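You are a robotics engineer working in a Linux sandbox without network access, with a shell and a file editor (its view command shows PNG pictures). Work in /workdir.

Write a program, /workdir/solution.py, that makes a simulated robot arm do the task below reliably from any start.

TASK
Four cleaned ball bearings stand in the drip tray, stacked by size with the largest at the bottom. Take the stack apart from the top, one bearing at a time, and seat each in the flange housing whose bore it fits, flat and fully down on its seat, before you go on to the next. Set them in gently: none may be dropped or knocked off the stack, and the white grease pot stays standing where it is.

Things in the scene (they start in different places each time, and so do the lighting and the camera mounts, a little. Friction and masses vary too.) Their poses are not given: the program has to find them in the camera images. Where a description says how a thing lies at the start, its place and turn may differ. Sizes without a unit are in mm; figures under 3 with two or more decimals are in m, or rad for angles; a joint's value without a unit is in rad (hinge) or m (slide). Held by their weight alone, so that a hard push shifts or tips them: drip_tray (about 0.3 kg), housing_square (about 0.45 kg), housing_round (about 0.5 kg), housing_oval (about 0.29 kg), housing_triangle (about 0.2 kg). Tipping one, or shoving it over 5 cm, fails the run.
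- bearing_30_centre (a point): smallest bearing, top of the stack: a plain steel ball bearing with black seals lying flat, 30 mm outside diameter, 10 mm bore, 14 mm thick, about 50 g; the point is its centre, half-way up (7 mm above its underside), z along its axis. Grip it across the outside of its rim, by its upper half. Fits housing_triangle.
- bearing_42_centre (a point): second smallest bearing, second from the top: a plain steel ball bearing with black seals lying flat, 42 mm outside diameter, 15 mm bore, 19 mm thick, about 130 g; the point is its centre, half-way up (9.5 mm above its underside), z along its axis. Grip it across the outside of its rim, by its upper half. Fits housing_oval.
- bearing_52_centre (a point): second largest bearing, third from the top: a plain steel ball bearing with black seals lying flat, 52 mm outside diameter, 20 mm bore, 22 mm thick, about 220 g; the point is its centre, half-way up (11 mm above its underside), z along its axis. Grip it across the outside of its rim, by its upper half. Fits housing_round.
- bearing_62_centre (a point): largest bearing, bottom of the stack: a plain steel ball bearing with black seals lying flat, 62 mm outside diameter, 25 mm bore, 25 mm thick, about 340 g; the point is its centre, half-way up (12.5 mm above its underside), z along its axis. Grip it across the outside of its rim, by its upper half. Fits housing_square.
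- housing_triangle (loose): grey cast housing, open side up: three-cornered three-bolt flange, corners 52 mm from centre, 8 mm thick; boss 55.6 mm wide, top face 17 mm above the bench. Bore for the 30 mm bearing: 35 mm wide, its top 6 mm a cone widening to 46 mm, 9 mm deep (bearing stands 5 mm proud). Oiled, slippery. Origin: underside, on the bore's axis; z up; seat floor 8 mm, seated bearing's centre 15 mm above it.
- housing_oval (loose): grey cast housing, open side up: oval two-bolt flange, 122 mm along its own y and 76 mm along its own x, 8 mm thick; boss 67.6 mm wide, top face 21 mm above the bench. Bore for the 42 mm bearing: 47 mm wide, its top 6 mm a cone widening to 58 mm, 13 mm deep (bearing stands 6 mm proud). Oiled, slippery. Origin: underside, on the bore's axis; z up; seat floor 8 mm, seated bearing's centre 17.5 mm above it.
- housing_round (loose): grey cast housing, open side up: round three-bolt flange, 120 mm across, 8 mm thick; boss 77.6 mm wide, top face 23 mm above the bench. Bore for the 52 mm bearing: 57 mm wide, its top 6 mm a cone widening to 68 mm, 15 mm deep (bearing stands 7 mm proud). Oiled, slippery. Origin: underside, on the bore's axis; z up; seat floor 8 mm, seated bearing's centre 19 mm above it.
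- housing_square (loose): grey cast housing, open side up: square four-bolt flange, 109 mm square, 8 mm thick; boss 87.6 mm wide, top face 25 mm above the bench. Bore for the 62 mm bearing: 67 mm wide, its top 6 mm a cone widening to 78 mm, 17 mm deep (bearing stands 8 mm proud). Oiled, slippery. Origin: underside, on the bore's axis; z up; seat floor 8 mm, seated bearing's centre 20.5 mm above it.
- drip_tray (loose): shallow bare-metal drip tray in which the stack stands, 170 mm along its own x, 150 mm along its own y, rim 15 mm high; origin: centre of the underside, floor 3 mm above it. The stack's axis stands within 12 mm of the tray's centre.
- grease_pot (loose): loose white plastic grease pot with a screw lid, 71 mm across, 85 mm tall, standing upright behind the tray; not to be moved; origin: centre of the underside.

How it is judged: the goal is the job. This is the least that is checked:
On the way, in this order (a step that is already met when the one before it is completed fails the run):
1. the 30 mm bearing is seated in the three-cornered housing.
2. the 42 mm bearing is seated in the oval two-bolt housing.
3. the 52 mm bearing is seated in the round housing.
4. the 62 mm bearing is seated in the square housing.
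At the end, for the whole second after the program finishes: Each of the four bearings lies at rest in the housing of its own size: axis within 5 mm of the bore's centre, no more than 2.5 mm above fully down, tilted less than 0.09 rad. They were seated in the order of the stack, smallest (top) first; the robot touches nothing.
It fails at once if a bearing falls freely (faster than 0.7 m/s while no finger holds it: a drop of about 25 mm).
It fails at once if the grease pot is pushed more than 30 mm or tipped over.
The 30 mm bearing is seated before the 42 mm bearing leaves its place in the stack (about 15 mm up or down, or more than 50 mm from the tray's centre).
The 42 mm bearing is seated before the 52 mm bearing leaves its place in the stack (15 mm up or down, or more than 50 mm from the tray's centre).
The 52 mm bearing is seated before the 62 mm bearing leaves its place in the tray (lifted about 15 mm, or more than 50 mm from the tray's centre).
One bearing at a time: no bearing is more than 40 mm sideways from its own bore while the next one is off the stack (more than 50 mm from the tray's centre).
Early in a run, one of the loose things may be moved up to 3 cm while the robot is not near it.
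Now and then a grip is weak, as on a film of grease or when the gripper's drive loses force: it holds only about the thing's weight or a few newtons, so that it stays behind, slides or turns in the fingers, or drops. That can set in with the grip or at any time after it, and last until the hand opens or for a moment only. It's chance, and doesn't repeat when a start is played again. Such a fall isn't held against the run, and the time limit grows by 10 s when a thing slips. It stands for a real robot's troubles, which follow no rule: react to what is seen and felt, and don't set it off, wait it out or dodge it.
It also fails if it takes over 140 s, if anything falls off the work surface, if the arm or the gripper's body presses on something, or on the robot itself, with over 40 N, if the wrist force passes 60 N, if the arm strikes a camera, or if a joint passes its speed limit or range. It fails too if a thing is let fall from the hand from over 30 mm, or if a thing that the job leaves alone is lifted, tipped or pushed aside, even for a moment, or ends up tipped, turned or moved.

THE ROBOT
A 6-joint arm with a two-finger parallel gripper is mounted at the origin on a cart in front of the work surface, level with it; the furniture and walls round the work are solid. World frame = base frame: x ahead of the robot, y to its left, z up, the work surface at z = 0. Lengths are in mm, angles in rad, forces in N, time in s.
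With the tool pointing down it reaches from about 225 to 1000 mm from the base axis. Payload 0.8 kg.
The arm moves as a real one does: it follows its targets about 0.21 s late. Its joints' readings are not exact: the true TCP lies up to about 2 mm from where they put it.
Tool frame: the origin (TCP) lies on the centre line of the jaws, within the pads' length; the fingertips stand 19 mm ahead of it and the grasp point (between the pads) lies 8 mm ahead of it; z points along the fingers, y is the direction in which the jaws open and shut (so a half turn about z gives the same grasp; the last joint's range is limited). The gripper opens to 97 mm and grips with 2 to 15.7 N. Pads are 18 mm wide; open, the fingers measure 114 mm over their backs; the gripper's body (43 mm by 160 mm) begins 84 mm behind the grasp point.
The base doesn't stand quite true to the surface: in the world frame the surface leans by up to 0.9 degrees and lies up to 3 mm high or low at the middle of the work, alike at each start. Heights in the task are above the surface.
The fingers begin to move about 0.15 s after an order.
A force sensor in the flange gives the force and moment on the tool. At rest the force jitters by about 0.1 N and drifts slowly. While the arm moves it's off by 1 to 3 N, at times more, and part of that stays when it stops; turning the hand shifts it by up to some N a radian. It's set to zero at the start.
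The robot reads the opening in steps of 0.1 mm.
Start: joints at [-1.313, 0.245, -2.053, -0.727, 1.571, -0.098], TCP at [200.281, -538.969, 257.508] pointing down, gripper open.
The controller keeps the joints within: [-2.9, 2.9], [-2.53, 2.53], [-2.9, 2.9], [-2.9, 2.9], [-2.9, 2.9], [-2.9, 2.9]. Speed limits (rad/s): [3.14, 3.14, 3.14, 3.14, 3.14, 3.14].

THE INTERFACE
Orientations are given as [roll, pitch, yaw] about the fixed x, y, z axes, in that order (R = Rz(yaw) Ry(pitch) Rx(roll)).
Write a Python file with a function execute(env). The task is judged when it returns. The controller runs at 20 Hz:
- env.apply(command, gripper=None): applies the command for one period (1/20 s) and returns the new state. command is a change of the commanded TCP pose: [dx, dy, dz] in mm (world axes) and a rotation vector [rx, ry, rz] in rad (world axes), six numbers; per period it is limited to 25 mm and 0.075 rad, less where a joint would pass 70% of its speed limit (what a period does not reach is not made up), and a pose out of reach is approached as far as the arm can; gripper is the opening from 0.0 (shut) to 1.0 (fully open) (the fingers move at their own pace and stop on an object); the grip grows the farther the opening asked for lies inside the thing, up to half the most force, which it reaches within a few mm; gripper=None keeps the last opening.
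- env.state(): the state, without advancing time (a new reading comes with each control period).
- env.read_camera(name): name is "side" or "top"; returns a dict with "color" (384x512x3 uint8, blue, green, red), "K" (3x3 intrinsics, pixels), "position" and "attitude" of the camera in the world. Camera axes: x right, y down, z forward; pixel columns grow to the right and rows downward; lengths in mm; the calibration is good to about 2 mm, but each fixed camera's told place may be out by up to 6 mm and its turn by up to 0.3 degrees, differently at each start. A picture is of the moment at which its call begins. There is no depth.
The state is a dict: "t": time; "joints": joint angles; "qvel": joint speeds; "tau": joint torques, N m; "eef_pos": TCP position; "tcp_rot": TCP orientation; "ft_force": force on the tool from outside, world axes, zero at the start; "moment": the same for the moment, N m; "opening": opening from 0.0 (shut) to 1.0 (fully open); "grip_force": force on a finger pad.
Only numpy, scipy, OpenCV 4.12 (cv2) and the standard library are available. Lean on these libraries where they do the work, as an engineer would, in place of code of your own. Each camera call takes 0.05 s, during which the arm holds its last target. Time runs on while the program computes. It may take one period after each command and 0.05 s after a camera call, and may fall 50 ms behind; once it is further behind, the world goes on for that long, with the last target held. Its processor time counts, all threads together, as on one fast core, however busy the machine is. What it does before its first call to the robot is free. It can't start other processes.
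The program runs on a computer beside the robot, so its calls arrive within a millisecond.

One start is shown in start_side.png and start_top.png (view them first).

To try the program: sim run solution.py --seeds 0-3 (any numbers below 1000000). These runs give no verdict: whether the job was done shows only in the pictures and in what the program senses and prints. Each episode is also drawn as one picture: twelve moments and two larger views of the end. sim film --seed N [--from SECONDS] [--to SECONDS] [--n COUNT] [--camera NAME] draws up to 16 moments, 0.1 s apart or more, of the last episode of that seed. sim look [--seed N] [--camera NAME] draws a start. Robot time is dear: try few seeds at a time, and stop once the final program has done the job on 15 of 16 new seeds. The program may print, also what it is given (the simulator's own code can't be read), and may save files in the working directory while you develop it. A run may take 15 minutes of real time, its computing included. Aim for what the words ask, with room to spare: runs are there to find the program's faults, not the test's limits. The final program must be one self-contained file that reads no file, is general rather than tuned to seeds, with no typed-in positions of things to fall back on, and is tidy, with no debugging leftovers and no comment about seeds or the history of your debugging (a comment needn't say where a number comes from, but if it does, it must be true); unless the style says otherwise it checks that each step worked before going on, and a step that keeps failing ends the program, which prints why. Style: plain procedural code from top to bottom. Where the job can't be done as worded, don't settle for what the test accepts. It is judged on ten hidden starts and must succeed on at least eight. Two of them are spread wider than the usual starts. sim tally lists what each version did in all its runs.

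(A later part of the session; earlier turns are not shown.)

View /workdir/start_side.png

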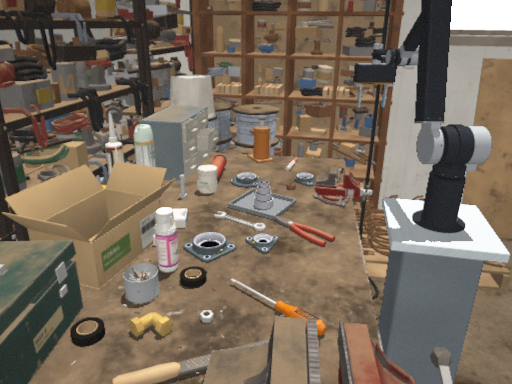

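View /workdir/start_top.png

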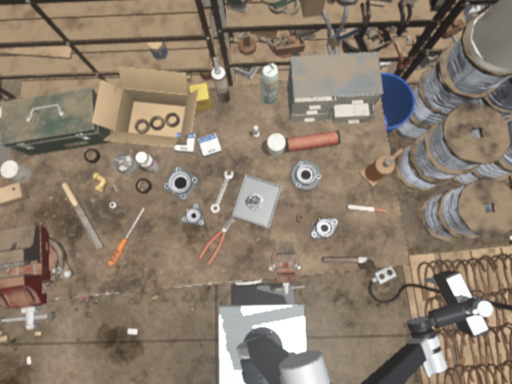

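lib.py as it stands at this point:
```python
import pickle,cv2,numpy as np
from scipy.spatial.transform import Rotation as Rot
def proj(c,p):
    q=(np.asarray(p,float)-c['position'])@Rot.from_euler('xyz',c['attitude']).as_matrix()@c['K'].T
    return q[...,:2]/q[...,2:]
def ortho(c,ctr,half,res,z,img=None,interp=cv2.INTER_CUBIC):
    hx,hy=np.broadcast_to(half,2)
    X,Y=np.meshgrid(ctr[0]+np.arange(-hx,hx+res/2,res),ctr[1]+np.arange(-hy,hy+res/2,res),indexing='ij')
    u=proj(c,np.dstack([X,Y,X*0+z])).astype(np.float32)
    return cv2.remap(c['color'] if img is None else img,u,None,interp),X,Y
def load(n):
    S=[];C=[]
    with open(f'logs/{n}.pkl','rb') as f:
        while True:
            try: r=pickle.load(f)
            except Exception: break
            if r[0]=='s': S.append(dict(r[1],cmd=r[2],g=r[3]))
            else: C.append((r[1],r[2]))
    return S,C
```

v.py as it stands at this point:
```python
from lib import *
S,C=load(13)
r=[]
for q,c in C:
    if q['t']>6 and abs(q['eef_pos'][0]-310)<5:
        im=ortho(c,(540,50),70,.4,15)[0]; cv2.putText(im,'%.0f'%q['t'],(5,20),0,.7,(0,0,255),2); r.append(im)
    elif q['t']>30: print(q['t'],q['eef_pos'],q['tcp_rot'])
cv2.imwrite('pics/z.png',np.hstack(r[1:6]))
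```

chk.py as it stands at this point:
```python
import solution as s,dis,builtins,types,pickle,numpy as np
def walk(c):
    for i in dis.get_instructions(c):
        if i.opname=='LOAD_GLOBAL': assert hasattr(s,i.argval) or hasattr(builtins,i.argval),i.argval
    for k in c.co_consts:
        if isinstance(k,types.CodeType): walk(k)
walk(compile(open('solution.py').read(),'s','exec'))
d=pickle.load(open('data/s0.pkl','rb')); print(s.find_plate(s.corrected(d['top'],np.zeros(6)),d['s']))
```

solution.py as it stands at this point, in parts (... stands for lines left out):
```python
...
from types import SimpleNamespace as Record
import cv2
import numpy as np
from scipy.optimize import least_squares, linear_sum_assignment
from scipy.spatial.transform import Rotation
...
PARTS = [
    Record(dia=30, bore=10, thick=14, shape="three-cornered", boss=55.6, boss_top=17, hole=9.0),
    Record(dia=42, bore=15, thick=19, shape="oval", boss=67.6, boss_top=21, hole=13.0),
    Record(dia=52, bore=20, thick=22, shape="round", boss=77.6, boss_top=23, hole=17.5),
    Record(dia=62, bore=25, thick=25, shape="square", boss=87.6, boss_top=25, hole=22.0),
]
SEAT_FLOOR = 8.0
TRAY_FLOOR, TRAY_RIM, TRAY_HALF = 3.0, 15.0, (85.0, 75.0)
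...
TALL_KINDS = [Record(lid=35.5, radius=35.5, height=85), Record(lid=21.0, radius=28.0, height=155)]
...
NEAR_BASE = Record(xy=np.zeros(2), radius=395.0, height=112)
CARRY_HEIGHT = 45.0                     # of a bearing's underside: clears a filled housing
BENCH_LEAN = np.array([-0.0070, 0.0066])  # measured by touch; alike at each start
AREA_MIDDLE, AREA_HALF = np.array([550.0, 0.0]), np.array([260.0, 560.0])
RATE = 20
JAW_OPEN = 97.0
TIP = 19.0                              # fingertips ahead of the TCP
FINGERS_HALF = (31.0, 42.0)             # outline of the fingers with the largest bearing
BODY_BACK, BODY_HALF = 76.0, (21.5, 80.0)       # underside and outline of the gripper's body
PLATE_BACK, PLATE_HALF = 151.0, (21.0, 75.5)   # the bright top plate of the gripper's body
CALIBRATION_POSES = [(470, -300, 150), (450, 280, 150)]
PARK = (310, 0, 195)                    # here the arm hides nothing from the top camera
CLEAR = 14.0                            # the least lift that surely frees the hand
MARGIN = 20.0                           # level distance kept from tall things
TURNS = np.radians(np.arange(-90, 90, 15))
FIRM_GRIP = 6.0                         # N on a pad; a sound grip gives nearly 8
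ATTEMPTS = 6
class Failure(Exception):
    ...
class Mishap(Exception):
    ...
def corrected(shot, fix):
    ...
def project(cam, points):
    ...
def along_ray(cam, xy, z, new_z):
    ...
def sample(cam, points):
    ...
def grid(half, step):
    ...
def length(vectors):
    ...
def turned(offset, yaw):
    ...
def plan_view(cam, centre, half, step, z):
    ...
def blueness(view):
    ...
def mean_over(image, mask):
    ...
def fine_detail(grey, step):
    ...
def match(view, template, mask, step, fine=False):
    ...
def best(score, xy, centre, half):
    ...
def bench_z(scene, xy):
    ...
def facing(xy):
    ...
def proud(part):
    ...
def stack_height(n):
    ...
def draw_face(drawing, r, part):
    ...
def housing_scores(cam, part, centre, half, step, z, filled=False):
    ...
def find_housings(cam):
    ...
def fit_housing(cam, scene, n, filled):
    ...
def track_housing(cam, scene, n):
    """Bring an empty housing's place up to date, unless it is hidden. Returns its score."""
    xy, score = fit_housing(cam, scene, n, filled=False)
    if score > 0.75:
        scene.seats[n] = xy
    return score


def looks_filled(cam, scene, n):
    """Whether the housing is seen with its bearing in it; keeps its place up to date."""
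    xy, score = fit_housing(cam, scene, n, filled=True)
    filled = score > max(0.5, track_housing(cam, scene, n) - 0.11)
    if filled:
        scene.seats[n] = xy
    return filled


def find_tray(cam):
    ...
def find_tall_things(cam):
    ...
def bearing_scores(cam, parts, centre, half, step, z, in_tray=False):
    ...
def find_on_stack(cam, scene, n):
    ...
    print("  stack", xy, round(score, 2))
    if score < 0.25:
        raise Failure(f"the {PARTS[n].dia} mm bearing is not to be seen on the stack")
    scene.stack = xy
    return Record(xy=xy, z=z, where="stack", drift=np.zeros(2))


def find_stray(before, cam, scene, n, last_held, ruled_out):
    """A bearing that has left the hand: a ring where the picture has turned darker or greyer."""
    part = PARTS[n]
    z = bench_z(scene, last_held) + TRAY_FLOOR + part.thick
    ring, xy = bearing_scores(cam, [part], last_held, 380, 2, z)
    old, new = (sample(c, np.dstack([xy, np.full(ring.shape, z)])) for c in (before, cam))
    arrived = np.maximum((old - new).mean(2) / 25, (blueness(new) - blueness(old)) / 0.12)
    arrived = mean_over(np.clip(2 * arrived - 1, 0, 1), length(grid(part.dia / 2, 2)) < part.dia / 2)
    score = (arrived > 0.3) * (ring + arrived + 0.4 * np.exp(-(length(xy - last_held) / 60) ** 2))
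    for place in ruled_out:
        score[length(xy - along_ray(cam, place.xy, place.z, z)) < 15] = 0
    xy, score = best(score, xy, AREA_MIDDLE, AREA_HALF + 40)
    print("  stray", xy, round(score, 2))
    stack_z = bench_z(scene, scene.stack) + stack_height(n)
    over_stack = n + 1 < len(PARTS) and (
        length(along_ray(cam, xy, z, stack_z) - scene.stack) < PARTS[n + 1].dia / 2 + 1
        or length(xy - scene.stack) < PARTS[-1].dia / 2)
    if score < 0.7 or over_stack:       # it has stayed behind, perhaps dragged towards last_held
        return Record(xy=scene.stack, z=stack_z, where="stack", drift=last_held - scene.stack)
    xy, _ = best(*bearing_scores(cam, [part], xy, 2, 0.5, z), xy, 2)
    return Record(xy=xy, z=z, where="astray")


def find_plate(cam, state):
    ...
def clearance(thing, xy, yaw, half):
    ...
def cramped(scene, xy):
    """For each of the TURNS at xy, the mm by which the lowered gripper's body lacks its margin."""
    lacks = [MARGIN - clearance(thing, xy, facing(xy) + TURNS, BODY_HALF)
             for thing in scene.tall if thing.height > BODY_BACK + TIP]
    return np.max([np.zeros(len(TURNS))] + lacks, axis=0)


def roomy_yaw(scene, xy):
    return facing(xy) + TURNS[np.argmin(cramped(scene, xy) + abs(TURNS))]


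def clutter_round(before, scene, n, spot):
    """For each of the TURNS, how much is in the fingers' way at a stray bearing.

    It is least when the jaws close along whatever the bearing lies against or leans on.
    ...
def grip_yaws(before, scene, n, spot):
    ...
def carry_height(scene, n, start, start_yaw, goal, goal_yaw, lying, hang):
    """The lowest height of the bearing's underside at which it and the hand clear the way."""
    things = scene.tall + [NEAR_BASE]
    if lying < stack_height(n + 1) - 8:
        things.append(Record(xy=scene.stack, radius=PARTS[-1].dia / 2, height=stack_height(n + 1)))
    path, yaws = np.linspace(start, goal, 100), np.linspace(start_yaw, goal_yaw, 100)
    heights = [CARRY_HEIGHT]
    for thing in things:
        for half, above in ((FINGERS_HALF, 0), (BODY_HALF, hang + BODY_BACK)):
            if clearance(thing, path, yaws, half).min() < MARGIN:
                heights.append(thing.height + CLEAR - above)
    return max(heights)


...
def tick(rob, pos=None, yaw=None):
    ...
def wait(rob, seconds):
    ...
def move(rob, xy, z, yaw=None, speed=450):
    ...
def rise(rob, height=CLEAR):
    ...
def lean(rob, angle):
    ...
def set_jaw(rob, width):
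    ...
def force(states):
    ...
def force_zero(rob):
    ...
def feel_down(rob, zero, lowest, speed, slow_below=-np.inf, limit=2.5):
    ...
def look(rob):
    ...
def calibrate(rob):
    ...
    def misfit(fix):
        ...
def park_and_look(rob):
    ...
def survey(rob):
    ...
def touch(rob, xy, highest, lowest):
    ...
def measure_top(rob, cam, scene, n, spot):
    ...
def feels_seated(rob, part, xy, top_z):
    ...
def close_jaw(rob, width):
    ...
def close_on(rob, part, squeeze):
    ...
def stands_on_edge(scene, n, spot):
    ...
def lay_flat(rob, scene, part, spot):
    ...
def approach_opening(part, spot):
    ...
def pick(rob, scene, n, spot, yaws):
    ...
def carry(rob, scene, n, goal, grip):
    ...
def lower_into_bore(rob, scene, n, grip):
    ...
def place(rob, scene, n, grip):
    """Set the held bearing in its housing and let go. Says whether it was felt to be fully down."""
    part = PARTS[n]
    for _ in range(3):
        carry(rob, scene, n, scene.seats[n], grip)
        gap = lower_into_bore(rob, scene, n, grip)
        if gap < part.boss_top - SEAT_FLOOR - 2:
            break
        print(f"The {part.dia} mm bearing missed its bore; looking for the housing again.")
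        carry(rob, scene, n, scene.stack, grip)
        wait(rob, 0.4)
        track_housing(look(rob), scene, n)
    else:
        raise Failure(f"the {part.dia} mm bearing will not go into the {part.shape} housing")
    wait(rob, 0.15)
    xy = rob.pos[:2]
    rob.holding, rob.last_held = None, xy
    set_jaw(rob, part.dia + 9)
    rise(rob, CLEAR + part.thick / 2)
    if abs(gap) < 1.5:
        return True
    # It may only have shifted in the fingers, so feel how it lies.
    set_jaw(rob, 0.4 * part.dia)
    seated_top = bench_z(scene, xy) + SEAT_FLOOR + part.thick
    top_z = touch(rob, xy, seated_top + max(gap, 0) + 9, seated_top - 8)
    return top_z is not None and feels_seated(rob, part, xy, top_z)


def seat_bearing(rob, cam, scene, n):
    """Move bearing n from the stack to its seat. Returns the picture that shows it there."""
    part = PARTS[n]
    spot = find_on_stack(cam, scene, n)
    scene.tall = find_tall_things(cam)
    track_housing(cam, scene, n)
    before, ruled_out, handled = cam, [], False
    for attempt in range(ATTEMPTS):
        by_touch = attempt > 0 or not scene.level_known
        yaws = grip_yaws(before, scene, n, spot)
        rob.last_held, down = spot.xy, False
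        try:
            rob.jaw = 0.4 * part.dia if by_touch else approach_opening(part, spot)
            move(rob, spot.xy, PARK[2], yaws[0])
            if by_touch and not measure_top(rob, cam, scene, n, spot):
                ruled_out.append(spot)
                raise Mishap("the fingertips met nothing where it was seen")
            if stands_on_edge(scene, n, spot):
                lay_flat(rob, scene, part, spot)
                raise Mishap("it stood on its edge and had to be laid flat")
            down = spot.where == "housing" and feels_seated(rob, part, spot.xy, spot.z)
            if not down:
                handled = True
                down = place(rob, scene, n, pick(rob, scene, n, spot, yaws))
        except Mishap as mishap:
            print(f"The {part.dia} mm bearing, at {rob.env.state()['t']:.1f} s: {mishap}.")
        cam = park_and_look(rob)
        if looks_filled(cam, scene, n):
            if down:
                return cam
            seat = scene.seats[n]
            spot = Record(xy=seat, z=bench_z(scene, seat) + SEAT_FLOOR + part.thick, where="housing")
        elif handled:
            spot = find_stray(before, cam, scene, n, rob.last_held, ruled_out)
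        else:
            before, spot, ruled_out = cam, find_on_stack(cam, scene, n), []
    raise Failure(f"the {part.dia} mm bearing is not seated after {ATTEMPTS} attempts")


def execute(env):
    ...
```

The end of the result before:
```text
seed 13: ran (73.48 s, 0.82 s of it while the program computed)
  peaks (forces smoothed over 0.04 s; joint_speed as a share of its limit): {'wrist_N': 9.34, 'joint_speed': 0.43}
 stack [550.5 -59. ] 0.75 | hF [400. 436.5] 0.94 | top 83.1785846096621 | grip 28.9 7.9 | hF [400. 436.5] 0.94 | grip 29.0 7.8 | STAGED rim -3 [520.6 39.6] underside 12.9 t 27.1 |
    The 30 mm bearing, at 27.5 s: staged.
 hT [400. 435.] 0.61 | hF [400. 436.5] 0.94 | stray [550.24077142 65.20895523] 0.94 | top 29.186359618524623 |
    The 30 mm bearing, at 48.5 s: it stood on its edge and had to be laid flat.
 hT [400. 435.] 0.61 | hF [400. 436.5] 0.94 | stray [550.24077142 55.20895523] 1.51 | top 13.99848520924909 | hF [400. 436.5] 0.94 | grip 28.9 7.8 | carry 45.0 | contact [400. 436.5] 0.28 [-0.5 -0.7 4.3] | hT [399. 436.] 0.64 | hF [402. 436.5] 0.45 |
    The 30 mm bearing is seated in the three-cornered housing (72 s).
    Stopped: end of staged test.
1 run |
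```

```bash
cd /workdir; cat > v.py <<'E'
from lib import *
import solution as s,io,contextlib
V=[];P=[]
for i in [*range(12),*range(100,148)]:
    d=pickle.load(open(f'data/s{i}.pkl','rb')); cam,side=(s.corrected(d[k],np.zeros(6)) for k in('top','side'))
    with contextlib.redirect_stdout(io.StringIO()): P+=s.find_housings(cam)
    v,xy=s.plan_view(cam,np.array([550,0]),(350,700),1,100); V.append(v)
im=np.median(V,0).clip(0,255).astype(np.uint8)
for p in P:
    a=s.facing(p); k=p-xy[0,0]
    cv2.circle(im,(int(k[1]),int(k[0])),3,(0,255,0),-1)
    box=np.array([[21,80],[21,-80],[-21,-80],[-21,80]])@np.array([[np.cos(a),np.sin(a)],[-np.sin(a),np.cos(a)]])+k
    if s.length(p)>690: cv2.polylines(im,[box[:,::-1].astype(np.int32)],True,(0,255,255))
X,Z=np.meshgrid(np.arange(900,200,-.5),np.arange(250,-50,-.5))
a=s.sample(side,np.dstack([X,X*0-490,Z])).clip(0,255).astype(np.uint8)
for k in range(0,600,100): cv2.line(a,(0,k),(1400,k),(0,255,0))
cv2.imwrite('pics/z.png',np.vstack([im[::-1,::-1][:,:1400],a]))
E
python3 v.py
```

View /workdir/pics/z.png

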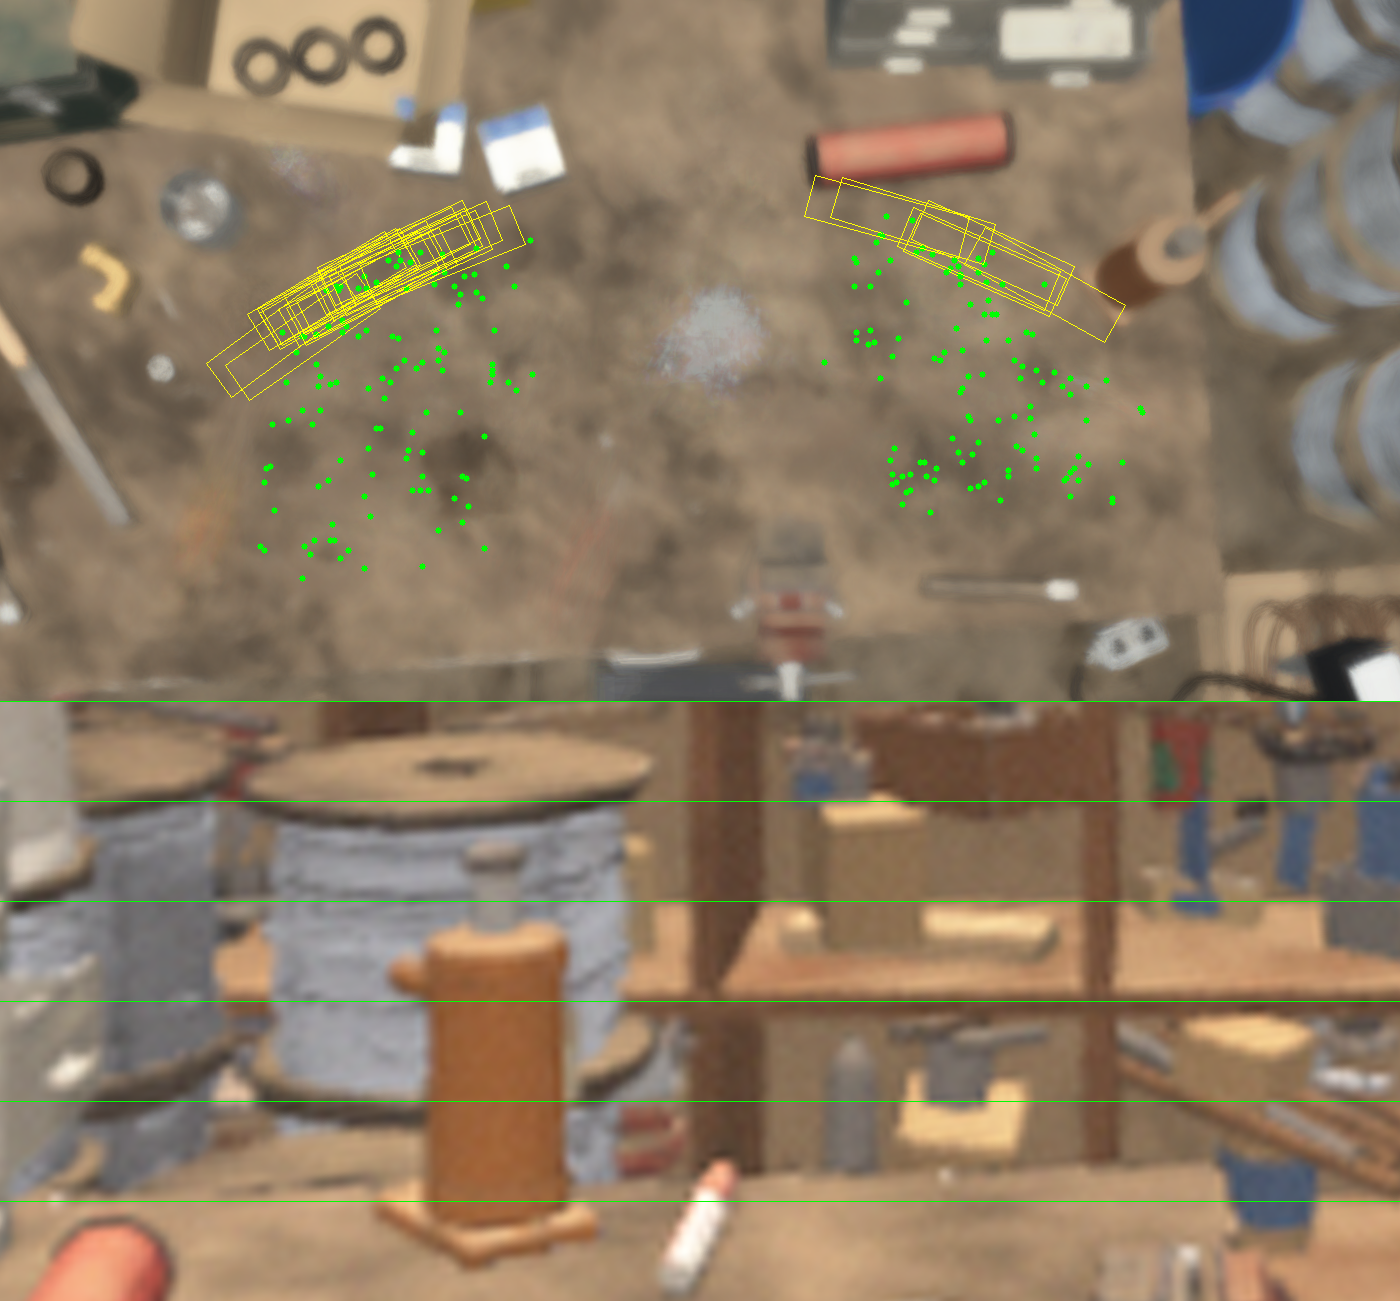

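```bash
cd /workdir; python3 - <<'E'
s=open('solution.py').read()
def sub(a,b,c=1):
    global s
    assert s.count(a)==c,(a,s.count(a))
    s=s.replace(a,b)
sub("    if score > 0.75:\n","    if score > 0.72:\n")
sub("def looks_filled(cam, scene, n):","def looks_filled(cam, scene, n, felt_down):")
sub("score > max(0.5, track_housing(cam, scene, n) - 0.11)","score > max(0.35 if felt_down else 0.5, track_housing(cam, scene, n) - 0.14)")
sub("if looks_filled(cam, scene, n):","if looks_filled(cam, scene, n, down):")
sub('''    return Record(xy=xy, z=z, where="astray")''','''    return in_housing(scene, n) if length(xy - scene.seats[n]) < 5 else Record(xy=xy, z=z, where="astray")''')
sub('''            seat = scene.seats[n]
            spot = Record(xy=seat, z=bench_z(scene, seat) + SEAT_FLOOR + part.thick, where="housing")
''','''            spot = in_housing(scene, n)
''')
sub("def find_stray(",'''def in_housing(scene, n):
    """The bearing as it would lie if seated."""
    seat = scene.seats[n]
    return Record(xy=seat, z=bench_z(scene, seat) + SEAT_FLOOR + PARTS[n].thick, where="housing")


def find_stray(''')
sub('''    seated_top = bench_z(scene, xy) + SEAT_FLOOR + part.thick
''','''    seated_top = in_housing(scene, n).z
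''')
open('debug.py','w').write(s)
E
grep -v 'print("  ' debug.py > solution.py; python3 chk.py; cat solution.py; awk 'length>120' solution.py
```

```text
(array([ 200.23659727, -538.82314412,  407.74547887]), array([463.95017961, 307.82481718]))
"""Take a stack of four ball bearings apart and seat each in its flange housing.

The top camera is first calibrated against the hand's own top plate. Each bearing is
then found in the picture, centred between the fingers, carried low to its housing and
lowered by feel. One that slips is looked for and picked up where it has come to lie.
Lengths are in mm; `z` is a world height and `height` one above the bench.
"""
from types import SimpleNamespace as Record

import cv2
import numpy as np
from scipy.optimize import least_squares, linear_sum_assignment
from scipy.spatial.transform import Rotation

# From the top of the stack down. `hole` is the radius of the dark middle of the seat.
PARTS = [
    Record(dia=30, bore=10, thick=14, shape="three-cornered", boss=55.6, boss_top=17, hole=9.0),
    Record(dia=42, bore=15, thick=19, shape="oval", boss=67.6, boss_top=21, hole=13.0),
    Record(dia=52, bore=20, thick=22, shape="round", boss=77.6, boss_top=23, hole=17.5),
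    Record(dia=62, bore=25, thick=25, shape="square", boss=87.6, boss_top=25, hole=22.0),
]
SEAT_FLOOR = 8.0
TRAY_FLOOR, TRAY_RIM, TRAY_HALF = 3.0, 15.0, (85.0, 75.0)
# The grease pot and the bottle may stand in the way; each is known by its round white lid.
TALL_KINDS = [Record(lid=35.5, radius=35.5, height=85), Record(lid=21.0, radius=28.0, height=155)]
# Close to the robot's base, fixtures are clamped to the bench's edge; a bearing passes over them.
NEAR_BASE = Record(xy=np.zeros(2), radius=395.0, height=112)
CARRY_HEIGHT = 45.0                     # of a bearing's underside: clears a filled housing
BENCH_LEAN = np.array([-0.0070, 0.0066])  # measured by touch; alike at each start
AREA_MIDDLE, AREA_HALF = np.array([550.0, 0.0]), np.array([260.0, 560.0])

RATE = 20
JAW_OPEN = 97.0
TIP = 19.0                              # fingertips ahead of the TCP
FINGERS_HALF = (31.0, 42.0)             # outline of the fingers with the largest bearing
BODY_BACK, BODY_HALF = 76.0, (21.5, 80.0)       # underside and outline of the gripper's body
PLATE_BACK, PLATE_HALF = 151.0, (21.0, 75.5)   # the bright top plate of the gripper's body
CALIBRATION_POSES = [(470, -300, 150), (450, 280, 150)]
PARK = (310, 0, 195)                    # here the arm hides nothing from the top camera
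CLEAR = 14.0                            # the least lift that surely frees the hand
MARGIN = 20.0                           # level distance kept from tall things
TURNS = np.radians(np.arange(-90, 90, 15))
FIRM_GRIP = 6.0                         # N on a pad; a sound grip gives nearly 8
ATTEMPTS = 6


class Failure(Exception):
    """The job cannot go on."""


class Mishap(Exception):
    """This attempt at a bearing went wrong; look again and retry."""


# ---------------------------------------------------------------- pictures

def corrected(shot, fix):
    """A picture with the camera's pose corrected by `fix` (shift, rotation vector)."""
    rot = Rotation.from_rotvec(fix[3:]) * Rotation.from_euler("xyz", shot["attitude"])
    return Record(K=shot["K"], pos=shot["position"] + fix[:3], rot=rot.as_matrix(), image=shot["color"])


def project(cam, points):
    q = (points - cam.pos) @ cam.rot @ cam.K.T
    return q[..., :2] / q[..., 2:]


def along_ray(cam, xy, z, new_z):
    """Where the line of sight through (xy, z) passes the level new_z."""
    return cam.pos[:2] + (xy - cam.pos[:2]) * (cam.pos[2] - new_z) / (cam.pos[2] - z)


def sample(cam, points):
    pixels = project(cam, points).astype(np.float32)
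    return cv2.remap(cam.image, pixels, None, cv2.INTER_CUBIC).astype(np.float32)


def grid(half, step):
    nx, ny = (np.broadcast_to(half, 2) / step).astype(int)
    return np.moveaxis(np.mgrid[-nx:nx + 1, -ny:ny + 1], 0, -1) * float(step)


def length(vectors):
    return np.linalg.norm(vectors, axis=-1)


def turned(offset, yaw):
    """A level offset in axes turned by yaw; for the hand these run across and along the jaws."""
    x, y = np.moveaxis(offset, -1, 0)
    return np.stack([x * np.cos(yaw) + y * np.sin(yaw), y * np.cos(yaw) - x * np.sin(yaw)], axis=-1)


def plan_view(cam, centre, half, step, z):
    """The picture resampled on the level z, and the world xy of each of its pixels."""
    xy = grid(half, step) + centre
    return sample(cam, np.dstack([xy, np.full(xy.shape[:2], z)])), xy


def blueness(view):
    return view[..., 0] / (view[..., 2] + 1)


def mean_over(image, mask):
    return cv2.filter2D(image.astype(np.float32), -1, (mask / mask.sum()).astype(np.float32))


def fine_detail(grey, step):
    """What is left of a picture when shadows and other broad shading are divided out."""
    level = 750 * np.log(np.maximum(grey, 0) + 10)
    return level - cv2.GaussianBlur(level, (0, 0), 5 / step)


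def match(view, template, mask, step, fine=False):
    """Correlation with the template, blurred as the camera blurs; faint patterns score low."""
    grey = view.mean(2)
    template = cv2.GaussianBlur(template.astype(np.float32), (0, 0), 2.8 / step)
    if fine:
        grey, template = fine_detail(grey, step), fine_detail(template, step)
    grey = grey - grey.mean()
    template = (template - template[mask].mean()) / template[mask].std()
    variance = np.maximum(mean_over(grey ** 2, mask) - mean_over(grey, mask) ** 2, 0)
    return cv2.filter2D(grey, -1, template * mask / mask.sum()) / np.sqrt(variance + 15 ** 2)


def best(score, xy, centre, half):
    """Place and value of the highest score within `half` of the centre."""
    score = np.where((abs(xy - centre) <= half).all(2), score, -np.inf)
    return xy.reshape(-1, 2)[score.argmax()], score.max()


# ---------------------------------------------------------------- finding things

def bench_z(scene, xy):
    return scene.level + BENCH_LEAN @ (xy - AREA_MIDDLE)


def facing(xy):
    """The hand's turn that puts its long side square to the arm."""
    return np.arctan2(xy[1], xy[0])


def proud(part):
    """How far a seated bearing stands above its housing's boss."""
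    return SEAT_FLOOR + part.thick - part.boss_top


def stack_height(n):
    return TRAY_FLOOR + sum(part.thick for part in PARTS[n:])


def draw_face(drawing, r, part):
    """Draw a bearing's steel rings and black seal; r is each pixel's distance from its axis."""
    across = (2 * r - part.bore) / (part.dia - part.bore)
    drawing[(across > 0) & (across < 1)] = 250
    drawing[(across > 0.28) & (across < 0.73)] = 40


def housing_scores(cam, part, centre, half, step, z, filled=False):
    """Match with a bright, colourless boss round a dark hole, or round its bearing."""
    view, xy = plan_view(cam, centre, half + 50, step, z)
    r = length(grid(part.boss / 2 + 6, step))
    if filled:
        drawing = np.select([r < part.bore / 2, r < part.dia / 2 + 2.5, r < part.boss / 2], [40, 130, 230], 140)
        draw_face(drawing, r, part)
        mask = r < part.boss / 2 + 4
    else:
        drawing = np.clip((r - part.hole) / step + 0.5, 0, 1)
        mask = r < part.boss / 2 - 5
    brown = mean_over(blueness(view) < 0.8, mask & (r > part.hole + 3))
    return match(view, drawing, mask, step) - brown / 2, xy


def find_housings(cam):
    """The four bores, each given to the size that suits it best."""
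    maps = [housing_scores(cam, part, AREA_MIDDLE, AREA_HALF, 2, SEAT_FLOOR) for part in PARTS]
    score, xy = np.max([score for score, _ in maps], axis=0), maps[0][1]
    places = []
    for _ in range(7):
        places.append(best(score, xy, AREA_MIDDLE, AREA_HALF)[0])
        score[length(xy - places[-1]) < 60] = -1
    table = np.array([[best(score, xy, place, 6)[1] for place in places] for score, xy in maps])
    rows, columns = linear_sum_assignment(table, maximize=True)
    print("housings", table[rows, columns].round(2), np.delete(table, columns, 1).max(1).round(2))
    for n, column in zip(rows, columns):
        if table[n, column] < 0.65:
            raise Failure(f"the {PARTS[n].shape} housing is not to be seen")
    return [places[column] for column in columns]


def fit_housing(cam, scene, n, filled):
    """Place and score of the best match near where the housing was last seen."""
    part, xy = PARTS[n], scene.seats[n]
    z = bench_z(scene, xy) + (part.boss_top + 3 if filled else SEAT_FLOOR)
    for half, step in ((44, 2), (3, 0.5)):
        xy, score = best(*housing_scores(cam, part, xy, half, step, z, filled), xy, half)
    return xy, score


def track_housing(cam, scene, n):
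    """Bring an empty housing's place up to date, unless it is hidden. Returns its score."""
    xy, score = fit_housing(cam, scene, n, filled=False)
    if score > 0.72:
        scene.seats[n] = xy
    return score


def looks_filled(cam, scene, n, felt_down):
    """Whether the housing is seen with its bearing in it; keeps its place up to date."""
    xy, score = fit_housing(cam, scene, n, filled=True)
    filled = score > max(0.35 if felt_down else 0.5, track_housing(cam, scene, n) - 0.14)
    if filled:
        scene.seats[n] = xy
    return filled


def find_tray(cam):
    """The tray's centre: it is a rectangle of bare metal with the brown bench all round it."""
    view, xy = plan_view(cam, AREA_MIDDLE, AREA_HALF + 150, 4, TRAY_RIM / 2)
    bench = np.median(blueness(view))
    r = length(grid(150, 4))
    bare = blueness(view) > 1.2 * bench
    score = mean_over(bare & (view.mean(2) > 70), r < 85) - mean_over(bare, (r > 120) & (r < 150))
    rough, score = best(score, xy, AREA_MIDDLE, AREA_HALF)
    if score < 0.5:
        raise Failure("the drip tray is not to be seen")
    view, xy = plan_view(cam, rough, 150, 2, TRAY_RIM / 2)
    bare = np.clip((blueness(view) / bench - 1.05) / 0.25, 0, 1)
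    fits = []
    for yaw in np.radians(np.arange(0, 180, 5)):
        outside = (abs(turned(grid(124, 2), yaw)) - TRAY_HALF).max(2)
        score = mean_over(bare, abs(outside + 4) < 4) - mean_over(bare, abs(outside - 4) < 4)
        fits.append(best(score, xy, rough, 28))
    return max(fits, key=lambda fit: fit[1])[0]


def find_tall_things(cam):
    things = []
    for kind in TALL_KINDS:
        view, xy = plan_view(cam, AREA_MIDDLE, AREA_HALF + 110, 2, kind.height)
        r = length(grid(kind.lid + 10, 2))
        score = match(view, r < kind.lid, r < kind.lid + 10, 2)
        place, score = best(score, xy, AREA_MIDDLE + (60, 0), AREA_HALF)
        if score > 0.78:
            things.append(Record(xy=place, radius=kind.radius, height=kind.height))
    return things


def bearing_scores(cam, parts, centre, half, step, z, in_tray=False):
    """Match with a drawing of `parts` piled up, the upper face of the first being at z."""
    radius = parts[0].dia / 2 + (12 if in_tray else 0)
    offsets = grid(radius + 15, step)
    drawing = np.full(offsets.shape[:2], 190.0)
    depth = sum(part.thick for part in parts)
    for part in reversed(parts):
        for d in np.linspace(depth, depth - part.thick, 6):
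            r = length(along_ray(cam, centre + offsets, z, z - d) - centre)
            drawing[r < part.dia / 2] = 150
        draw_face(drawing, r, part)
        depth -= part.thick
    view, xy = plan_view(cam, centre, half + radius + 15, step, z)
    return match(view, drawing, length(offsets) < radius, step, fine=in_tray), xy


def find_on_stack(cam, scene, n):
    """The bearing on top of the stack: its axis and the z of its upper face."""
    tray = find_tray(cam)
    z = bench_z(scene, tray) + stack_height(n)
    xy, score = best(*bearing_scores(cam, PARTS[n:], tray, 18, 0.5, z, in_tray=True), tray, 18)
    if score < 0.25:
        raise Failure(f"the {PARTS[n].dia} mm bearing is not to be seen on the stack")
    scene.stack = xy
    return Record(xy=xy, z=z, where="stack", drift=np.zeros(2))


def in_housing(scene, n):
    """The bearing as it would lie if seated."""
    seat = scene.seats[n]
    return Record(xy=seat, z=bench_z(scene, seat) + SEAT_FLOOR + PARTS[n].thick, where="housing")


def find_stray(before, cam, scene, n, last_held, ruled_out):
    """A bearing that has left the hand: a ring where the picture has turned darker or greyer."""
    part = PARTS[n]
    z = bench_z(scene, last_held) + TRAY_FLOOR + part.thick
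    ring, xy = bearing_scores(cam, [part], last_held, 380, 2, z)
    old, new = (sample(c, np.dstack([xy, np.full(ring.shape, z)])) for c in (before, cam))
    arrived = np.maximum((old - new).mean(2) / 25, (blueness(new) - blueness(old)) / 0.12)
    arrived = mean_over(np.clip(2 * arrived - 1, 0, 1), length(grid(part.dia / 2, 2)) < part.dia / 2)
    score = (arrived > 0.3) * (ring + arrived + 0.4 * np.exp(-(length(xy - last_held) / 60) ** 2))
    for place in ruled_out:
        score[length(xy - along_ray(cam, place.xy, place.z, z)) < 15] = 0
    xy, score = best(score, xy, AREA_MIDDLE, AREA_HALF + 40)
    stack_z = bench_z(scene, scene.stack) + stack_height(n)
    over_stack = n + 1 < len(PARTS) and (
        length(along_ray(cam, xy, z, stack_z) - scene.stack) < PARTS[n + 1].dia / 2 + 1
        or length(xy - scene.stack) < PARTS[-1].dia / 2)
    if score < 0.7 or over_stack:       # it has stayed behind, perhaps dragged towards last_held
        return Record(xy=scene.stack, z=stack_z, where="stack", drift=last_held - scene.stack)
    xy, _ = best(*bearing_scores(cam, [part], xy, 2, 0.5, z), xy, 2)
    return in_housing(scene, n) if length(xy - scene.seats[n]) < 5 else Record(xy=xy, z=z, where="astray")


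def find_plate(cam, state):
    """The middle of the hand's top plate as the joints put it, and its pixel (None if unclear)."""
    step = 0.5
    axes = Rotation.from_euler("xyz", state["tcp_rot"]).as_matrix().T
    told = state["eef_pos"] - PLATE_BACK * axes[2]
    offsets = grid((50, 105), step)
    slopes = np.gradient(cv2.GaussianBlur(sample(cam, told + offsets @ axes[:2])[..., 0], (0, 0), 2))
    outline = grid(np.add(PLATE_HALF, 1), step)
    unhidden = abs(abs(outline[..., 1]) - 60) < 10, abs(outline[..., 0]) < 14    # by the wrist
    edges = {(axis, side): -side * mean_over(slopes[axis], unhidden[axis] & (outline[..., axis] == side * half))
             for axis, half in enumerate(PLATE_HALF) for side in (-1, 1)}
    rough, _ = best(sum(np.sqrt(np.maximum(edge, 0)) for edge in edges.values()), offsets, 0, 22)
    # Each edge on its own gives the plate's shift; opposite edges must agree.
    shifts = np.array([[best(edges[axis, side], offsets, rough, 4 * np.eye(2)[axis])[0][axis]
                        for side in (-1, 1)] for axis in (0, 1)])
    if abs(np.diff(shifts)).max() > 3:
        return told, None
    return told, project(cam, told + shifts.mean(1) @ axes[:2])


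# ---------------------------------------------------------------- keeping clear

def clearance(thing, xy, yaw, half):
    """Level distance between a thing and an outline carried by the hand at (xy, yaw)."""
    return length(np.maximum(abs(turned(thing.xy - xy, yaw)) - half, 0)) - thing.radius


def cramped(scene, xy):
    """For each of the TURNS at xy, the mm by which the lowered gripper's body lacks its margin."""
< truncated lines 333-384 >
...k, radius=PARTS[-1].dia / 2, height=stack_height(n + 1)))
    path, yaws = np.linspace(start, goal, 100), np.linspace(start_yaw, goal_yaw, 100)
    heights = [CARRY_HEIGHT]
    for thing in things:
        for half, above in ((FINGERS_HALF, 0), (BODY_HALF, hang + BODY_BACK)):
            if clearance(thing, path, yaws, half).min() < MARGIN:
                heights.append(thing.height + CLEAR - above)
    return max(heights)


# ---------------------------------------------------------------- moving and feeling

def tick(rob, pos=None, yaw=None):
    """One control period, towards the pose given; notices a bearing leaving the fingers."""
    pos = rob.pos if pos is None else np.array(pos, float)
    yaw = rob.yaw if yaw is None else yaw
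    state = rob.env.apply(np.r_[pos - rob.pos, 0, 0, yaw - rob.yaw], rob.jaw / JAW_OPEN)
    rob.pos, rob.yaw = pos, yaw
    if rob.holding and state["opening"] * JAW_OPEN < rob.holding - 5:
        rob.holding = None
        rob.last_held = state["eef_pos"][:2].copy()
        raise Mishap("it slipped from the fingers")
    return state


def wait(rob, seconds):
    return [tick(rob) for _ in range(round(seconds * RATE))]


def move(rob, xy, z, yaw=None, speed=450):
    """A smooth straight move with the tool pointing down."""
    start, start_yaw = rob.pos, rob.yaw
    shift = np.r_[xy, z] - start
    turn = 0 if yaw is None else yaw - start_yaw
    seconds = max(1.5 * length(shift) / speed, 1.1 * abs(turn), np.sqrt(length(shift) / 250), 0.1)
    for u in np.linspace(0, 1, int(np.ceil(seconds * RATE)) + 1)[1:]:
        u = u * u * (3 - 2 * u)
        tick(rob, start + u * shift, start_yaw + u * turn)


def rise(rob, height=CLEAR):
    """Lift the hand and wait for it to follow: the joints stick for some mm when they reverse."""
    z = rob.env.state()["eef_pos"][2] + height
    move(rob, rob.pos[:2], z, speed=60 + 2 * height)
    for _ in range(RATE):
        if tick(rob)["eef_pos"][2] > z - 5:
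            break


def lean(rob, angle):
    """Roll the hand about the level axis across its jaws."""
    axis = np.array([np.cos(rob.yaw), np.sin(rob.yaw), 0])
    for _ in range(RATE):
        rob.env.apply(np.r_[0, 0, 0, axis * angle / RATE])


def set_jaw(rob, width):
    travel = abs(rob.env.state()["opening"] * JAW_OPEN - width)
    rob.jaw = width
    if travel > 1:
        wait(rob, 0.3 + travel / 140)


def force(states):
    return np.mean([state["ft_force"] for state in states], axis=0)


def force_zero(rob):
    """Let the arm come to rest; what the sensor then reads counts as no force."""
    return force(wait(rob, 0.65)[-4:])


def feel_down(rob, zero, lowest, speed, slow_below=-np.inf, limit=2.5):
    """Lower the TCP until something bears. Returns its z and the force, or None at `lowest`."""
    lingered = 0
    while lingered < 5:
        step = (5.0 if rob.pos[2] < slow_below else speed) / RATE
        state = tick(rob, np.r_[rob.pos[:2], max(rob.pos[2] - step, lowest)])
        lingered += rob.pos[2] <= lowest
        if (state["ft_force"] - zero)[2] > limit:
            z = state["eef_pos"][2]
            push = force([tick(rob, np.r_[rob.pos[:2], z + 0.3]) for _ in range(2)]) - zero
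            if push[2] > limit:
                return Record(z=z, push=push)
    return None


def look(rob):
    return corrected(rob.env.read_camera("top"), rob.fix)


def calibrate(rob):
    """Sight the resting hand and refit the camera's pose to all sightings so far."""
    shot = rob.env.read_camera("top")
    point, pixel = find_plate(corrected(shot, rob.fix), rob.env.state())
    if pixel is None:
        return
    rob.sightings.append((point, pixel))
    points, pixels = map(np.array, zip(*rob.sightings))
    spread = np.array([4, 4, 4, 0.003, 0.003, 0.003])

    def misfit(fix):
        return np.r_[(project(corrected(shot, fix * spread), points) - pixels).ravel() / 0.25, fix]

    rob.fix = spread * least_squares(misfit, np.zeros(6)).x


def park_and_look(rob):
    rise(rob, max(PARK[2] - rob.env.state()["eef_pos"][2], CLEAR))
    rob.jaw = 12
    move(rob, PARK[:2], PARK[2], 0)
    wait(rob, 0.45)
    return look(rob)


# ---------------------------------------------------------------- the steps of the job

def survey(rob):
    """Calibrate the camera on the way to the parking pose and find everything from there."""
    for pose in CALIBRATION_POSES + [PARK]:
        move(rob, pose[:2], pose[2], facing(pose))
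        state = wait(rob, 0.7)[-1]
        rob.pos = state["eef_pos"].copy()
        calibrate(rob)
    if len(rob.sightings) < 2:
        raise Failure("the top camera does not show the hand clearly enough to be calibrated")
    cam = look(rob)
    return cam, Record(seats=find_housings(cam), stack=None, tall=[], level=0.0, level_known=False)


def touch(rob, xy, highest, lowest):
    """The z at which the fingertips meet something at xy, or None."""
    move(rob, xy, highest + TIP)
    contact = feel_down(rob, force_zero(rob), lowest + TIP, speed=9)
    rise(rob)
    return contact and contact.z - TIP


def measure_top(rob, cam, scene, n, spot):
    """Find the bearing's upper face by touch and correct its place for the parallax."""
    highest, lowest = spot.z + 11, spot.z - 7
    if spot.where == "housing":
        highest += 8
    elif spot.where == "astray":
        beside_stack = length(spot.xy - scene.stack) < PARTS[-1].dia / 2 + 25
        highest += max(PARTS[-1].boss_top, stack_height(n + 1) * beside_stack)
    z = touch(rob, spot.xy, highest, lowest)
    if z is None:
        return False
    if not scene.level_known:
        scene.level += z - spot.z
        scene.level_known = True
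    spot.xy, spot.z = along_ray(cam, spot.xy, spot.z, z), z
    return True


def feels_seated(rob, part, xy, top_z):
    """Compare the touched face of a bearing in its housing with the top of the boss."""
    set_jaw(rob, part.dia + 16)
    boss_z = touch(rob, xy, top_z + 8, top_z - proud(part) - 3)
    return boss_z is not None and abs(top_z - boss_z - proud(part)) < 1.2


def close_jaw(rob, width):
    """Close the fingers slowly towards `width`. Returns the opening they stop at and the pad's force."""
    for jaw in np.arange(rob.jaw, width, -1.5):
        rob.jaw = jaw
        tick(rob)
    state = wait(rob, 0.3)[-1]
    return state["opening"] * JAW_OPEN, state["grip_force"]


def close_on(rob, part, squeeze):
    """Close on the rim, check that it is the right bearing's, and return the pad's force."""
    width, pad_force = close_jaw(rob, part.dia - squeeze)
    if not part.dia - 3 < width < part.dia + 5:
        set_jaw(rob, min(width + 14, JAW_OPEN))
        raise Mishap(f"the fingers closed to {width:.0f} mm")
    return pad_force


def stands_on_edge(scene, n, spot):
    on_a_boss = any(length(spot.xy - seat) < other.boss / 2 for seat, other in zip(scene.seats, PARTS))
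    height = spot.z - bench_z(scene, spot.xy)
    return spot.where == "astray" and not on_a_boss and -3.5 < height - PARTS[n].dia < TRAY_FLOOR + 2


def lay_flat(rob, scene, part, spot):
    """Take a standing bearing by its faces and set it down leaning past its balance."""
    square = facing(spot.xy)
    for yaw in (rob.yaw, rob.yaw + np.copysign(np.pi / 2, square - rob.yaw)):
        set_jaw(rob, part.dia + 24)
        move(rob, spot.xy, rob.pos[2], yaw)
        if feel_down(rob, force_zero(rob), spot.z + TIP - 0.3 * part.dia, speed=14):
            raise Mishap("a finger came down on something")
        if close_jaw(rob, part.thick - 8)[0] < part.thick + 3:
            break
    else:
        set_jaw(rob, part.dia + 24)
        raise Mishap("it stands on its edge and its faces could not be gripped")
    standing_z = rob.pos[2]
    rise(rob)
    move(rob, spot.xy, rob.pos[2], square)
    # The hand leans sideways, which keeps the wrist up, and away from the nearest tall thing.
    nearest = min([scene.stack] + [thing.xy for thing in scene.tall], key=lambda xy: length(xy - spot.xy))
    angle = np.copysign(0.6, turned(nearest - spot.xy, square)[1])
    lean(rob, angle)
    feel_down(rob, force_zero(rob), standing_z - 0.2 * part.dia, speed=12)
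    set_jaw(rob, part.thick + 16)
    rise(rob, CLEAR + part.dia)
    lean(rob, -angle)


def approach_opening(part, spot):
    """Wider for a bearing that may lie anywhere on the one below it."""
    return min(part.dia + (44 if spot.where == "stack" and spot.drift.any() else 20), JAW_OPEN)


def pick(rob, scene, n, spot, yaws):
    """Centre and grip the bearing.

    Returns how far its underside hangs below the TCP, and how much lower its edge may droop.
    """
    part = PARTS[n]
    depth, droop = proud(part) - 0.7, 0         # the fingertips are to stay clear of the boss
    raised = spot.z - bench_z(scene, spot.xy) - part.thick
    if spot.where != "stack" and raised > (SEAT_FLOOR if spot.where == "housing" else TRAY_FLOOR) + 2:
        depth, droop = part.thick / 2, min(raised, 0.4 * part.dia)      # it may lean on something
    set_jaw(rob, approach_opening(part, spot))
    move(rob, spot.xy, spot.z + TIP + 5)
    contact = feel_down(rob, force_zero(rob), spot.z + TIP - depth, speed=12)
    if contact:
        depth = spot.z + TIP - contact.z
        if depth < proud(part) - 2:
            raise Mishap("a finger came down on something")
    elif len(yaws) > 1:
        close_on(rob, part, 5)
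        set_jaw(rob, part.dia + 18)
        move(rob, spot.xy, rob.pos[2], yaws[1])
        wait(rob, 0.2)
    track_housing(look(rob), scene, n)
    for _ in range(3):
        if close_on(rob, part, 12) > FIRM_GRIP:
            rob.holding = part.dia
            return Record(hang=TIP - depth + part.thick, droop=droop)
        print(f"The grip on the {part.dia} mm bearing feels weak; gripping again.")
        set_jaw(rob, part.dia + 10)
    raise Mishap("the grip stays weak")


def carry(rob, scene, n, goal, grip):
    """Take the held bearing to above the goal, no higher than the things on the way demand."""
    start, goal_yaw = rob.pos[:2], roomy_yaw(scene, goal)
    hang = grip.hang + grip.droop
    bench = max(bench_z(scene, start), bench_z(scene, goal))
    lying = rob.env.state()["eef_pos"][2] - hang - bench
    height = carry_height(scene, n, start, rob.yaw, goal, goal_yaw, lying, grip.hang)
    rise(rob, max(height - lying, CLEAR))
    move(rob, goal, bench + height + hang, goal_yaw, speed=300)


def lower_into_bore(rob, scene, n, grip):
    """Lower the bearing, shifting it if the cone pushes it aside. Returns its height above the seat."""
    part, xy = PARTS[n], scene.seats[n]
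    seated_z = bench_z(scene, xy) + SEAT_FLOOR + grip.hang
    bore_depth = part.boss_top - SEAT_FLOOR
    for shifts_left in (3, 2, 1, 0):
        move(rob, xy, seated_z + bore_depth + grip.droop + 8, speed=150)
        zero = force_zero(rob)
        contact = feel_down(rob, zero, seated_z - 8, speed=10, slow_below=seated_z + 2)
        if contact and 1.5 < contact.z - seated_z < bore_depth - 2 + grip.droop:
            contact = feel_down(rob, zero, seated_z - 8, speed=10, limit=7)     # levels a tilted bearing
        if contact is None:
            return np.inf
        gap, sideways = contact.z - seated_z, contact.push[:2]
        if gap < 1.5 or length(sideways) < 0.45 * contact.push[2] or not shifts_left:
            return gap
        up_the_cone = np.clip(gap - (bore_depth - 6), 0, 6)
        xy = xy + (2 + 0.8 * up_the_cone) * sideways / length(sideways)
        rise(rob)


def place(rob, scene, n, grip):
    """Set the held bearing in its housing and let go. Says whether it was felt to be fully down."""
    part = PARTS[n]
    for _ in range(3):
        carry(rob, scene, n, scene.seats[n], grip)
        gap = lower_into_bore(rob, scene, n, grip)
        if gap < part.boss_top - SEAT_FLOOR - 2:
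            break
        print(f"The {part.dia} mm bearing missed its bore; looking for the housing again.")
        carry(rob, scene, n, scene.stack, grip)
        wait(rob, 0.4)
        track_housing(look(rob), scene, n)
    else:
        raise Failure(f"the {part.dia} mm bearing will not go into the {part.shape} housing")
    wait(rob, 0.15)
    xy = rob.pos[:2]
    rob.holding, rob.last_held = None, xy
    set_jaw(rob, part.dia + 9)
    rise(rob, CLEAR + part.thick / 2)
    if abs(gap) < 1.5:
        return True
    # It may only have shifted in the fingers, so feel how it lies.
    set_jaw(rob, 0.4 * part.dia)
    seated_top = in_housing(scene, n).z
    top_z = touch(rob, xy, seated_top + max(gap, 0) + 9, seated_top - 8)
    return top_z is not None and feels_seated(rob, part, xy, top_z)


def seat_bearing(rob, cam, scene, n):
    """Move bearing n from the stack to its seat. Returns the picture that shows it there."""
    part = PARTS[n]
    spot = find_on_stack(cam, scene, n)
    scene.tall = find_tall_things(cam)
    track_housing(cam, scene, n)
    before, ruled_out, handled = cam, [], False
    for attempt in range(ATTEMPTS):
        by_touch = attempt > 0 or not scene.level_known
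        yaws = grip_yaws(before, scene, n, spot)
        rob.last_held, down = spot.xy, False
        try:
            rob.jaw = 0.4 * part.dia if by_touch else approach_opening(part, spot)
            move(rob, spot.xy, PARK[2], yaws[0])
            if by_touch and not measure_top(rob, cam, scene, n, spot):
                ruled_out.append(spot)
                raise Mishap("the fingertips met nothing where it was seen")
            if stands_on_edge(scene, n, spot):
                lay_flat(rob, scene, part, spot)
                raise Mishap("it stood on its edge and had to be laid flat")
            down = spot.where == "housing" and feels_seated(rob, part, spot.xy, spot.z)
            if not down:
                handled = True
                down = place(rob, scene, n, pick(rob, scene, n, spot, yaws))
        except Mishap as mishap:
            print(f"The {part.dia} mm bearing, at {rob.env.state()['t']:.1f} s: {mishap}.")
        cam = park_and_look(rob)
        if looks_filled(cam, scene, n, down):
            if down:
                return cam
            spot = in_housing(scene, n)
        elif handled:
            spot = find_stray(before, cam, scene, n, rob.last_held, ruled_out)
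        else:
            before, spot, ruled_out = cam, find_on_stack(cam, scene, n), []
    raise Failure(f"the {part.dia} mm bearing is not seated after {ATTEMPTS} attempts")


def execute(env):
    cv2.setNumThreads(1)
    state = env.state()
    rob = Record(env=env, pos=state["eef_pos"].copy(), yaw=state["tcp_rot"][2], jaw=12,
                 holding=None, last_held=None, fix=np.zeros(6), sightings=[])
    try:
        calibrate(rob)
        cam, scene = survey(rob)
        for n, part in enumerate(PARTS):
            cam = seat_bearing(rob, cam, scene, n)
            print(f"The {part.dia} mm bearing is seated in the {part.shape} housing ({env.state()['t']:.0f} s).")
    except Failure as failure:
        print(f"Stopped: {failure}.")
```

```bash
cd /workdir; python3 - <<'E'
s=open('debug.py').read()
def sub(a,b,c=1):
    global s
    assert s.count(a)==c,(a,s.count(a))
    s=s.replace(a,b)
def rep(a,b,new):
    global s
    i=s.index(a); j=s.index(b,i)
    s=s[:i]+new+s[j:]
sub('print("housings"','print("  housings"')
rep("SEAT_FLOOR = 8.0","class Failure",'''SEAT_FLOOR = 8.0
TRAY_FLOOR, TRAY_RIM, TRAY_HALF = 3.0, 15.0, (85.0, 75.0)

# The bench: its slope (measured by touch, alike at each start) and the part of it that is searched.
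BENCH_LEAN = np.array([-0.0070, 0.0066])
AREA_MIDDLE, AREA_HALF = np.array([550.0, 0.0]), np.array([260.0, 560.0])
# The grease pot and the bottle may stand in the way; each is known by its round white lid.
TALL_KINDS = [Record(lid=35.5, radius=35.5, height=85), Record(lid=21.0, radius=28.0, height=155)]
# Fixtures are clamped to the bench's edge close to the robot's base; a bearing passes above this zone.
NEAR_BASE = Record(xy=np.zeros(2), radius=395.0, height=112)

# The robot. Outlines are half sizes across and along the jaws' travel.
RATE = 20
JAW_OPEN = 97.0
TIP = 19.0                                      # fingertips ahead of the TCP
FINGERS_HALF = (31.0, 42.0)                     # the fingers with the largest bearing
BODY_BACK, BODY_HALF = 76.0, (21.5, 80.0)       # the underside of the gripper's body
PLATE_BACK, PLATE_HALF = 151.0, (21.0, 75.5)    # its bright top plate

CALIBRATION_POSES = [(470, -300, 150), (450, 280, 150)]
PARK = (310, 0, 195)                            # here the arm hides none of the work from the camera
CARRY_HEIGHT = 45.0                             # of a bearing's underside: clears a filled housing
CLEAR = 14.0                                    # a lift that surely frees the hand
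MARGIN = 20.0                                   # level distance kept from tall things
TURNS = np.radians(np.arange(-90, 90, 15))      # of the hand, from square to the arm
FIRM_GRIP = 6.0                                 # N on a pad; a sound grip gives nearly 8
ATTEMPTS = 6


''')
sub("def cramped(",'''def rest_of_stack(scene, n):
    return Record(xy=scene.stack, radius=PARTS[-1].dia / 2, height=stack_height(n + 1))


def cramped(''')
sub("things.append(Record(xy=scene.stack, radius=PARTS[-1].dia / 2, height=stack_height(n + 1)))","things.append(rest_of_stack(scene, n))")
rep("        beside_stack =","    z = touch(rob, spot.xy, highest",'''        # It may lie on a housing, stand on its edge, or be beside something tall.
        beside = [thing.height for thing in scene.tall + [rest_of_stack(scene, n)]
                  if length(spot.xy - thing.xy) < thing.radius + 25]
        highest += max(PARTS[-1].boss_top, PARTS[n].dia - PARTS[n].thick, *beside)
''')
sub('''    """The hand's turn that puts its long side square to the arm."""''','''    """The direction of xy; as the hand's yaw there, it puts the jaws' travel square to the arm."""''')
sub('''def stack_height(n):
''','''def stack_height(n):
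    """Of the stack's top while bearing n is the uppermost."""
''')
sub('''    """The bearing on top of the stack: its axis and the z of its upper face."""''','''    """The spot of the bearing on top of the stack: its axis and the z of its upper face."""''')
sub('''    """The bearing as it would lie if seated."""''','''    """The spot of the bearing if it were seated."""''')
sub('''    """A bearing that has left the hand: a ring where the picture has turned darker or greyer."""''','''    """The spot of a bearing that has left the hand: a ring where the picture is darker or greyer than before."""''')
sub('''def roomy_yaw(scene, xy):
''','''def roomy_yaw(scene, xy):
    """The yaw nearest to square at which the lowered hand has room."""
''')
sub('''and correct its place for the parallax."""''','''and correct its spot; False if nothing is there."""''')
open('debug.py','w').write(s)
E
grep -v 'print("  ' debug.py > solution.py; python3 chk.py; grep -n "print" solution.py; awk 'length>120' solution.py; wc -l solution.py; sim run solution.py --seeds 1000-1003
```

```text
(array([ 200.23659727, -538.82314412,  407.74547887]), array([463.95017961, 307.82481718]))
639:        print(f"The grip on the {part.dia} mm bearing feels weak; gripping again.")
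684:        print(f"The {part.dia} mm bearing missed its bore; looking for the housing again.")
729:            print(f"The {part.dia} mm bearing, at {rob.env.state()['t']:.1f} s: {mishap}.")
752:            print(f"The {part.dia} mm bearing is seated in the {part.shape} housing ({env.state()['t']:.0f} s).")
754:        print(f"Stopped: {failure}.")
754 solution.py
seed 1000: ran (86.24 s, 1.39 s of it while the program computed)
  peaks (forces smoothed over 0.04 s; joint_speed as a share of its limit): {'wrist_N': 8.25, 'joint_speed': 0.43}
  printed:
    The 30 mm bearing is seated in the three-cornered housing (29 s).
    The 42 mm bearing is seated in the oval housing (47 s).
    The 52 mm bearing is seated in the round housing (66 s).
    The 62 mm bearing is seated in the square housing (85 s).
seed 1001: ran (96.86 s, 1.36 s of it while the program computed)
  peaks (forces smoothed over 0.04 s; joint_speed as a share of its limit): {'wrist_N': 9.24, 'joint_speed': 0.42}
  printed:
    The 30 mm bearing is seated in the three-cornered housing (29 s).
    The 42 mm bearing is seated in the oval housing (48 s).
    The 52 mm bearing is seated in the round housing (67 s).
    The 62 mm bearing is seated in the square housing (96 s).
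seed 1002: ran (88.44 s, 1.39 s of it while the program computed)
  peaks (forces smoothed over 0.04 s; joint_speed as a share of its limit): {'wrist_N': 8.29, 'joint_speed': 0.42}
  printed:
    The 30 mm bearing is seated in the three-cornered housing (29 s).
    The 42 mm bearing is seated in the oval housing (48 s).
    The 52 mm bearing is seated in the round housing (67 s).
    The 62 mm bearing is seated in the square housing (87 s).
seed 1003: ran (96.65 s, 1.5 s of it while the program computed)
  peaks (forces smoothed over 0.04 s; joint_speed as a share of its limit): {'wrist_N': 7.69, 'joint_speed': 0.44}
  printed:
    The 30 mm bearing is seated in the three-cornered housing (28 s).
    The grip on the 42 mm bearing feels weak; gripping again.
    The 42 mm bearing is seated in the oval housing (49 s).
    The 52 mm bearing is seated in the round housing (67 s).
    The 62 mm bearing is seated in the square housing (95 s).
seed 1000 drawn, picture: /workdir/pics/film_152_1000.png
seed 1001 drawn, picture: /workdir/pics/film_152_1001.png
seed 1002 drawn, picture: /workdir/pics/film_152_1002.png
seed 1003 drawn, picture: /workdir/pics/film_152_1003.png
4 run
```

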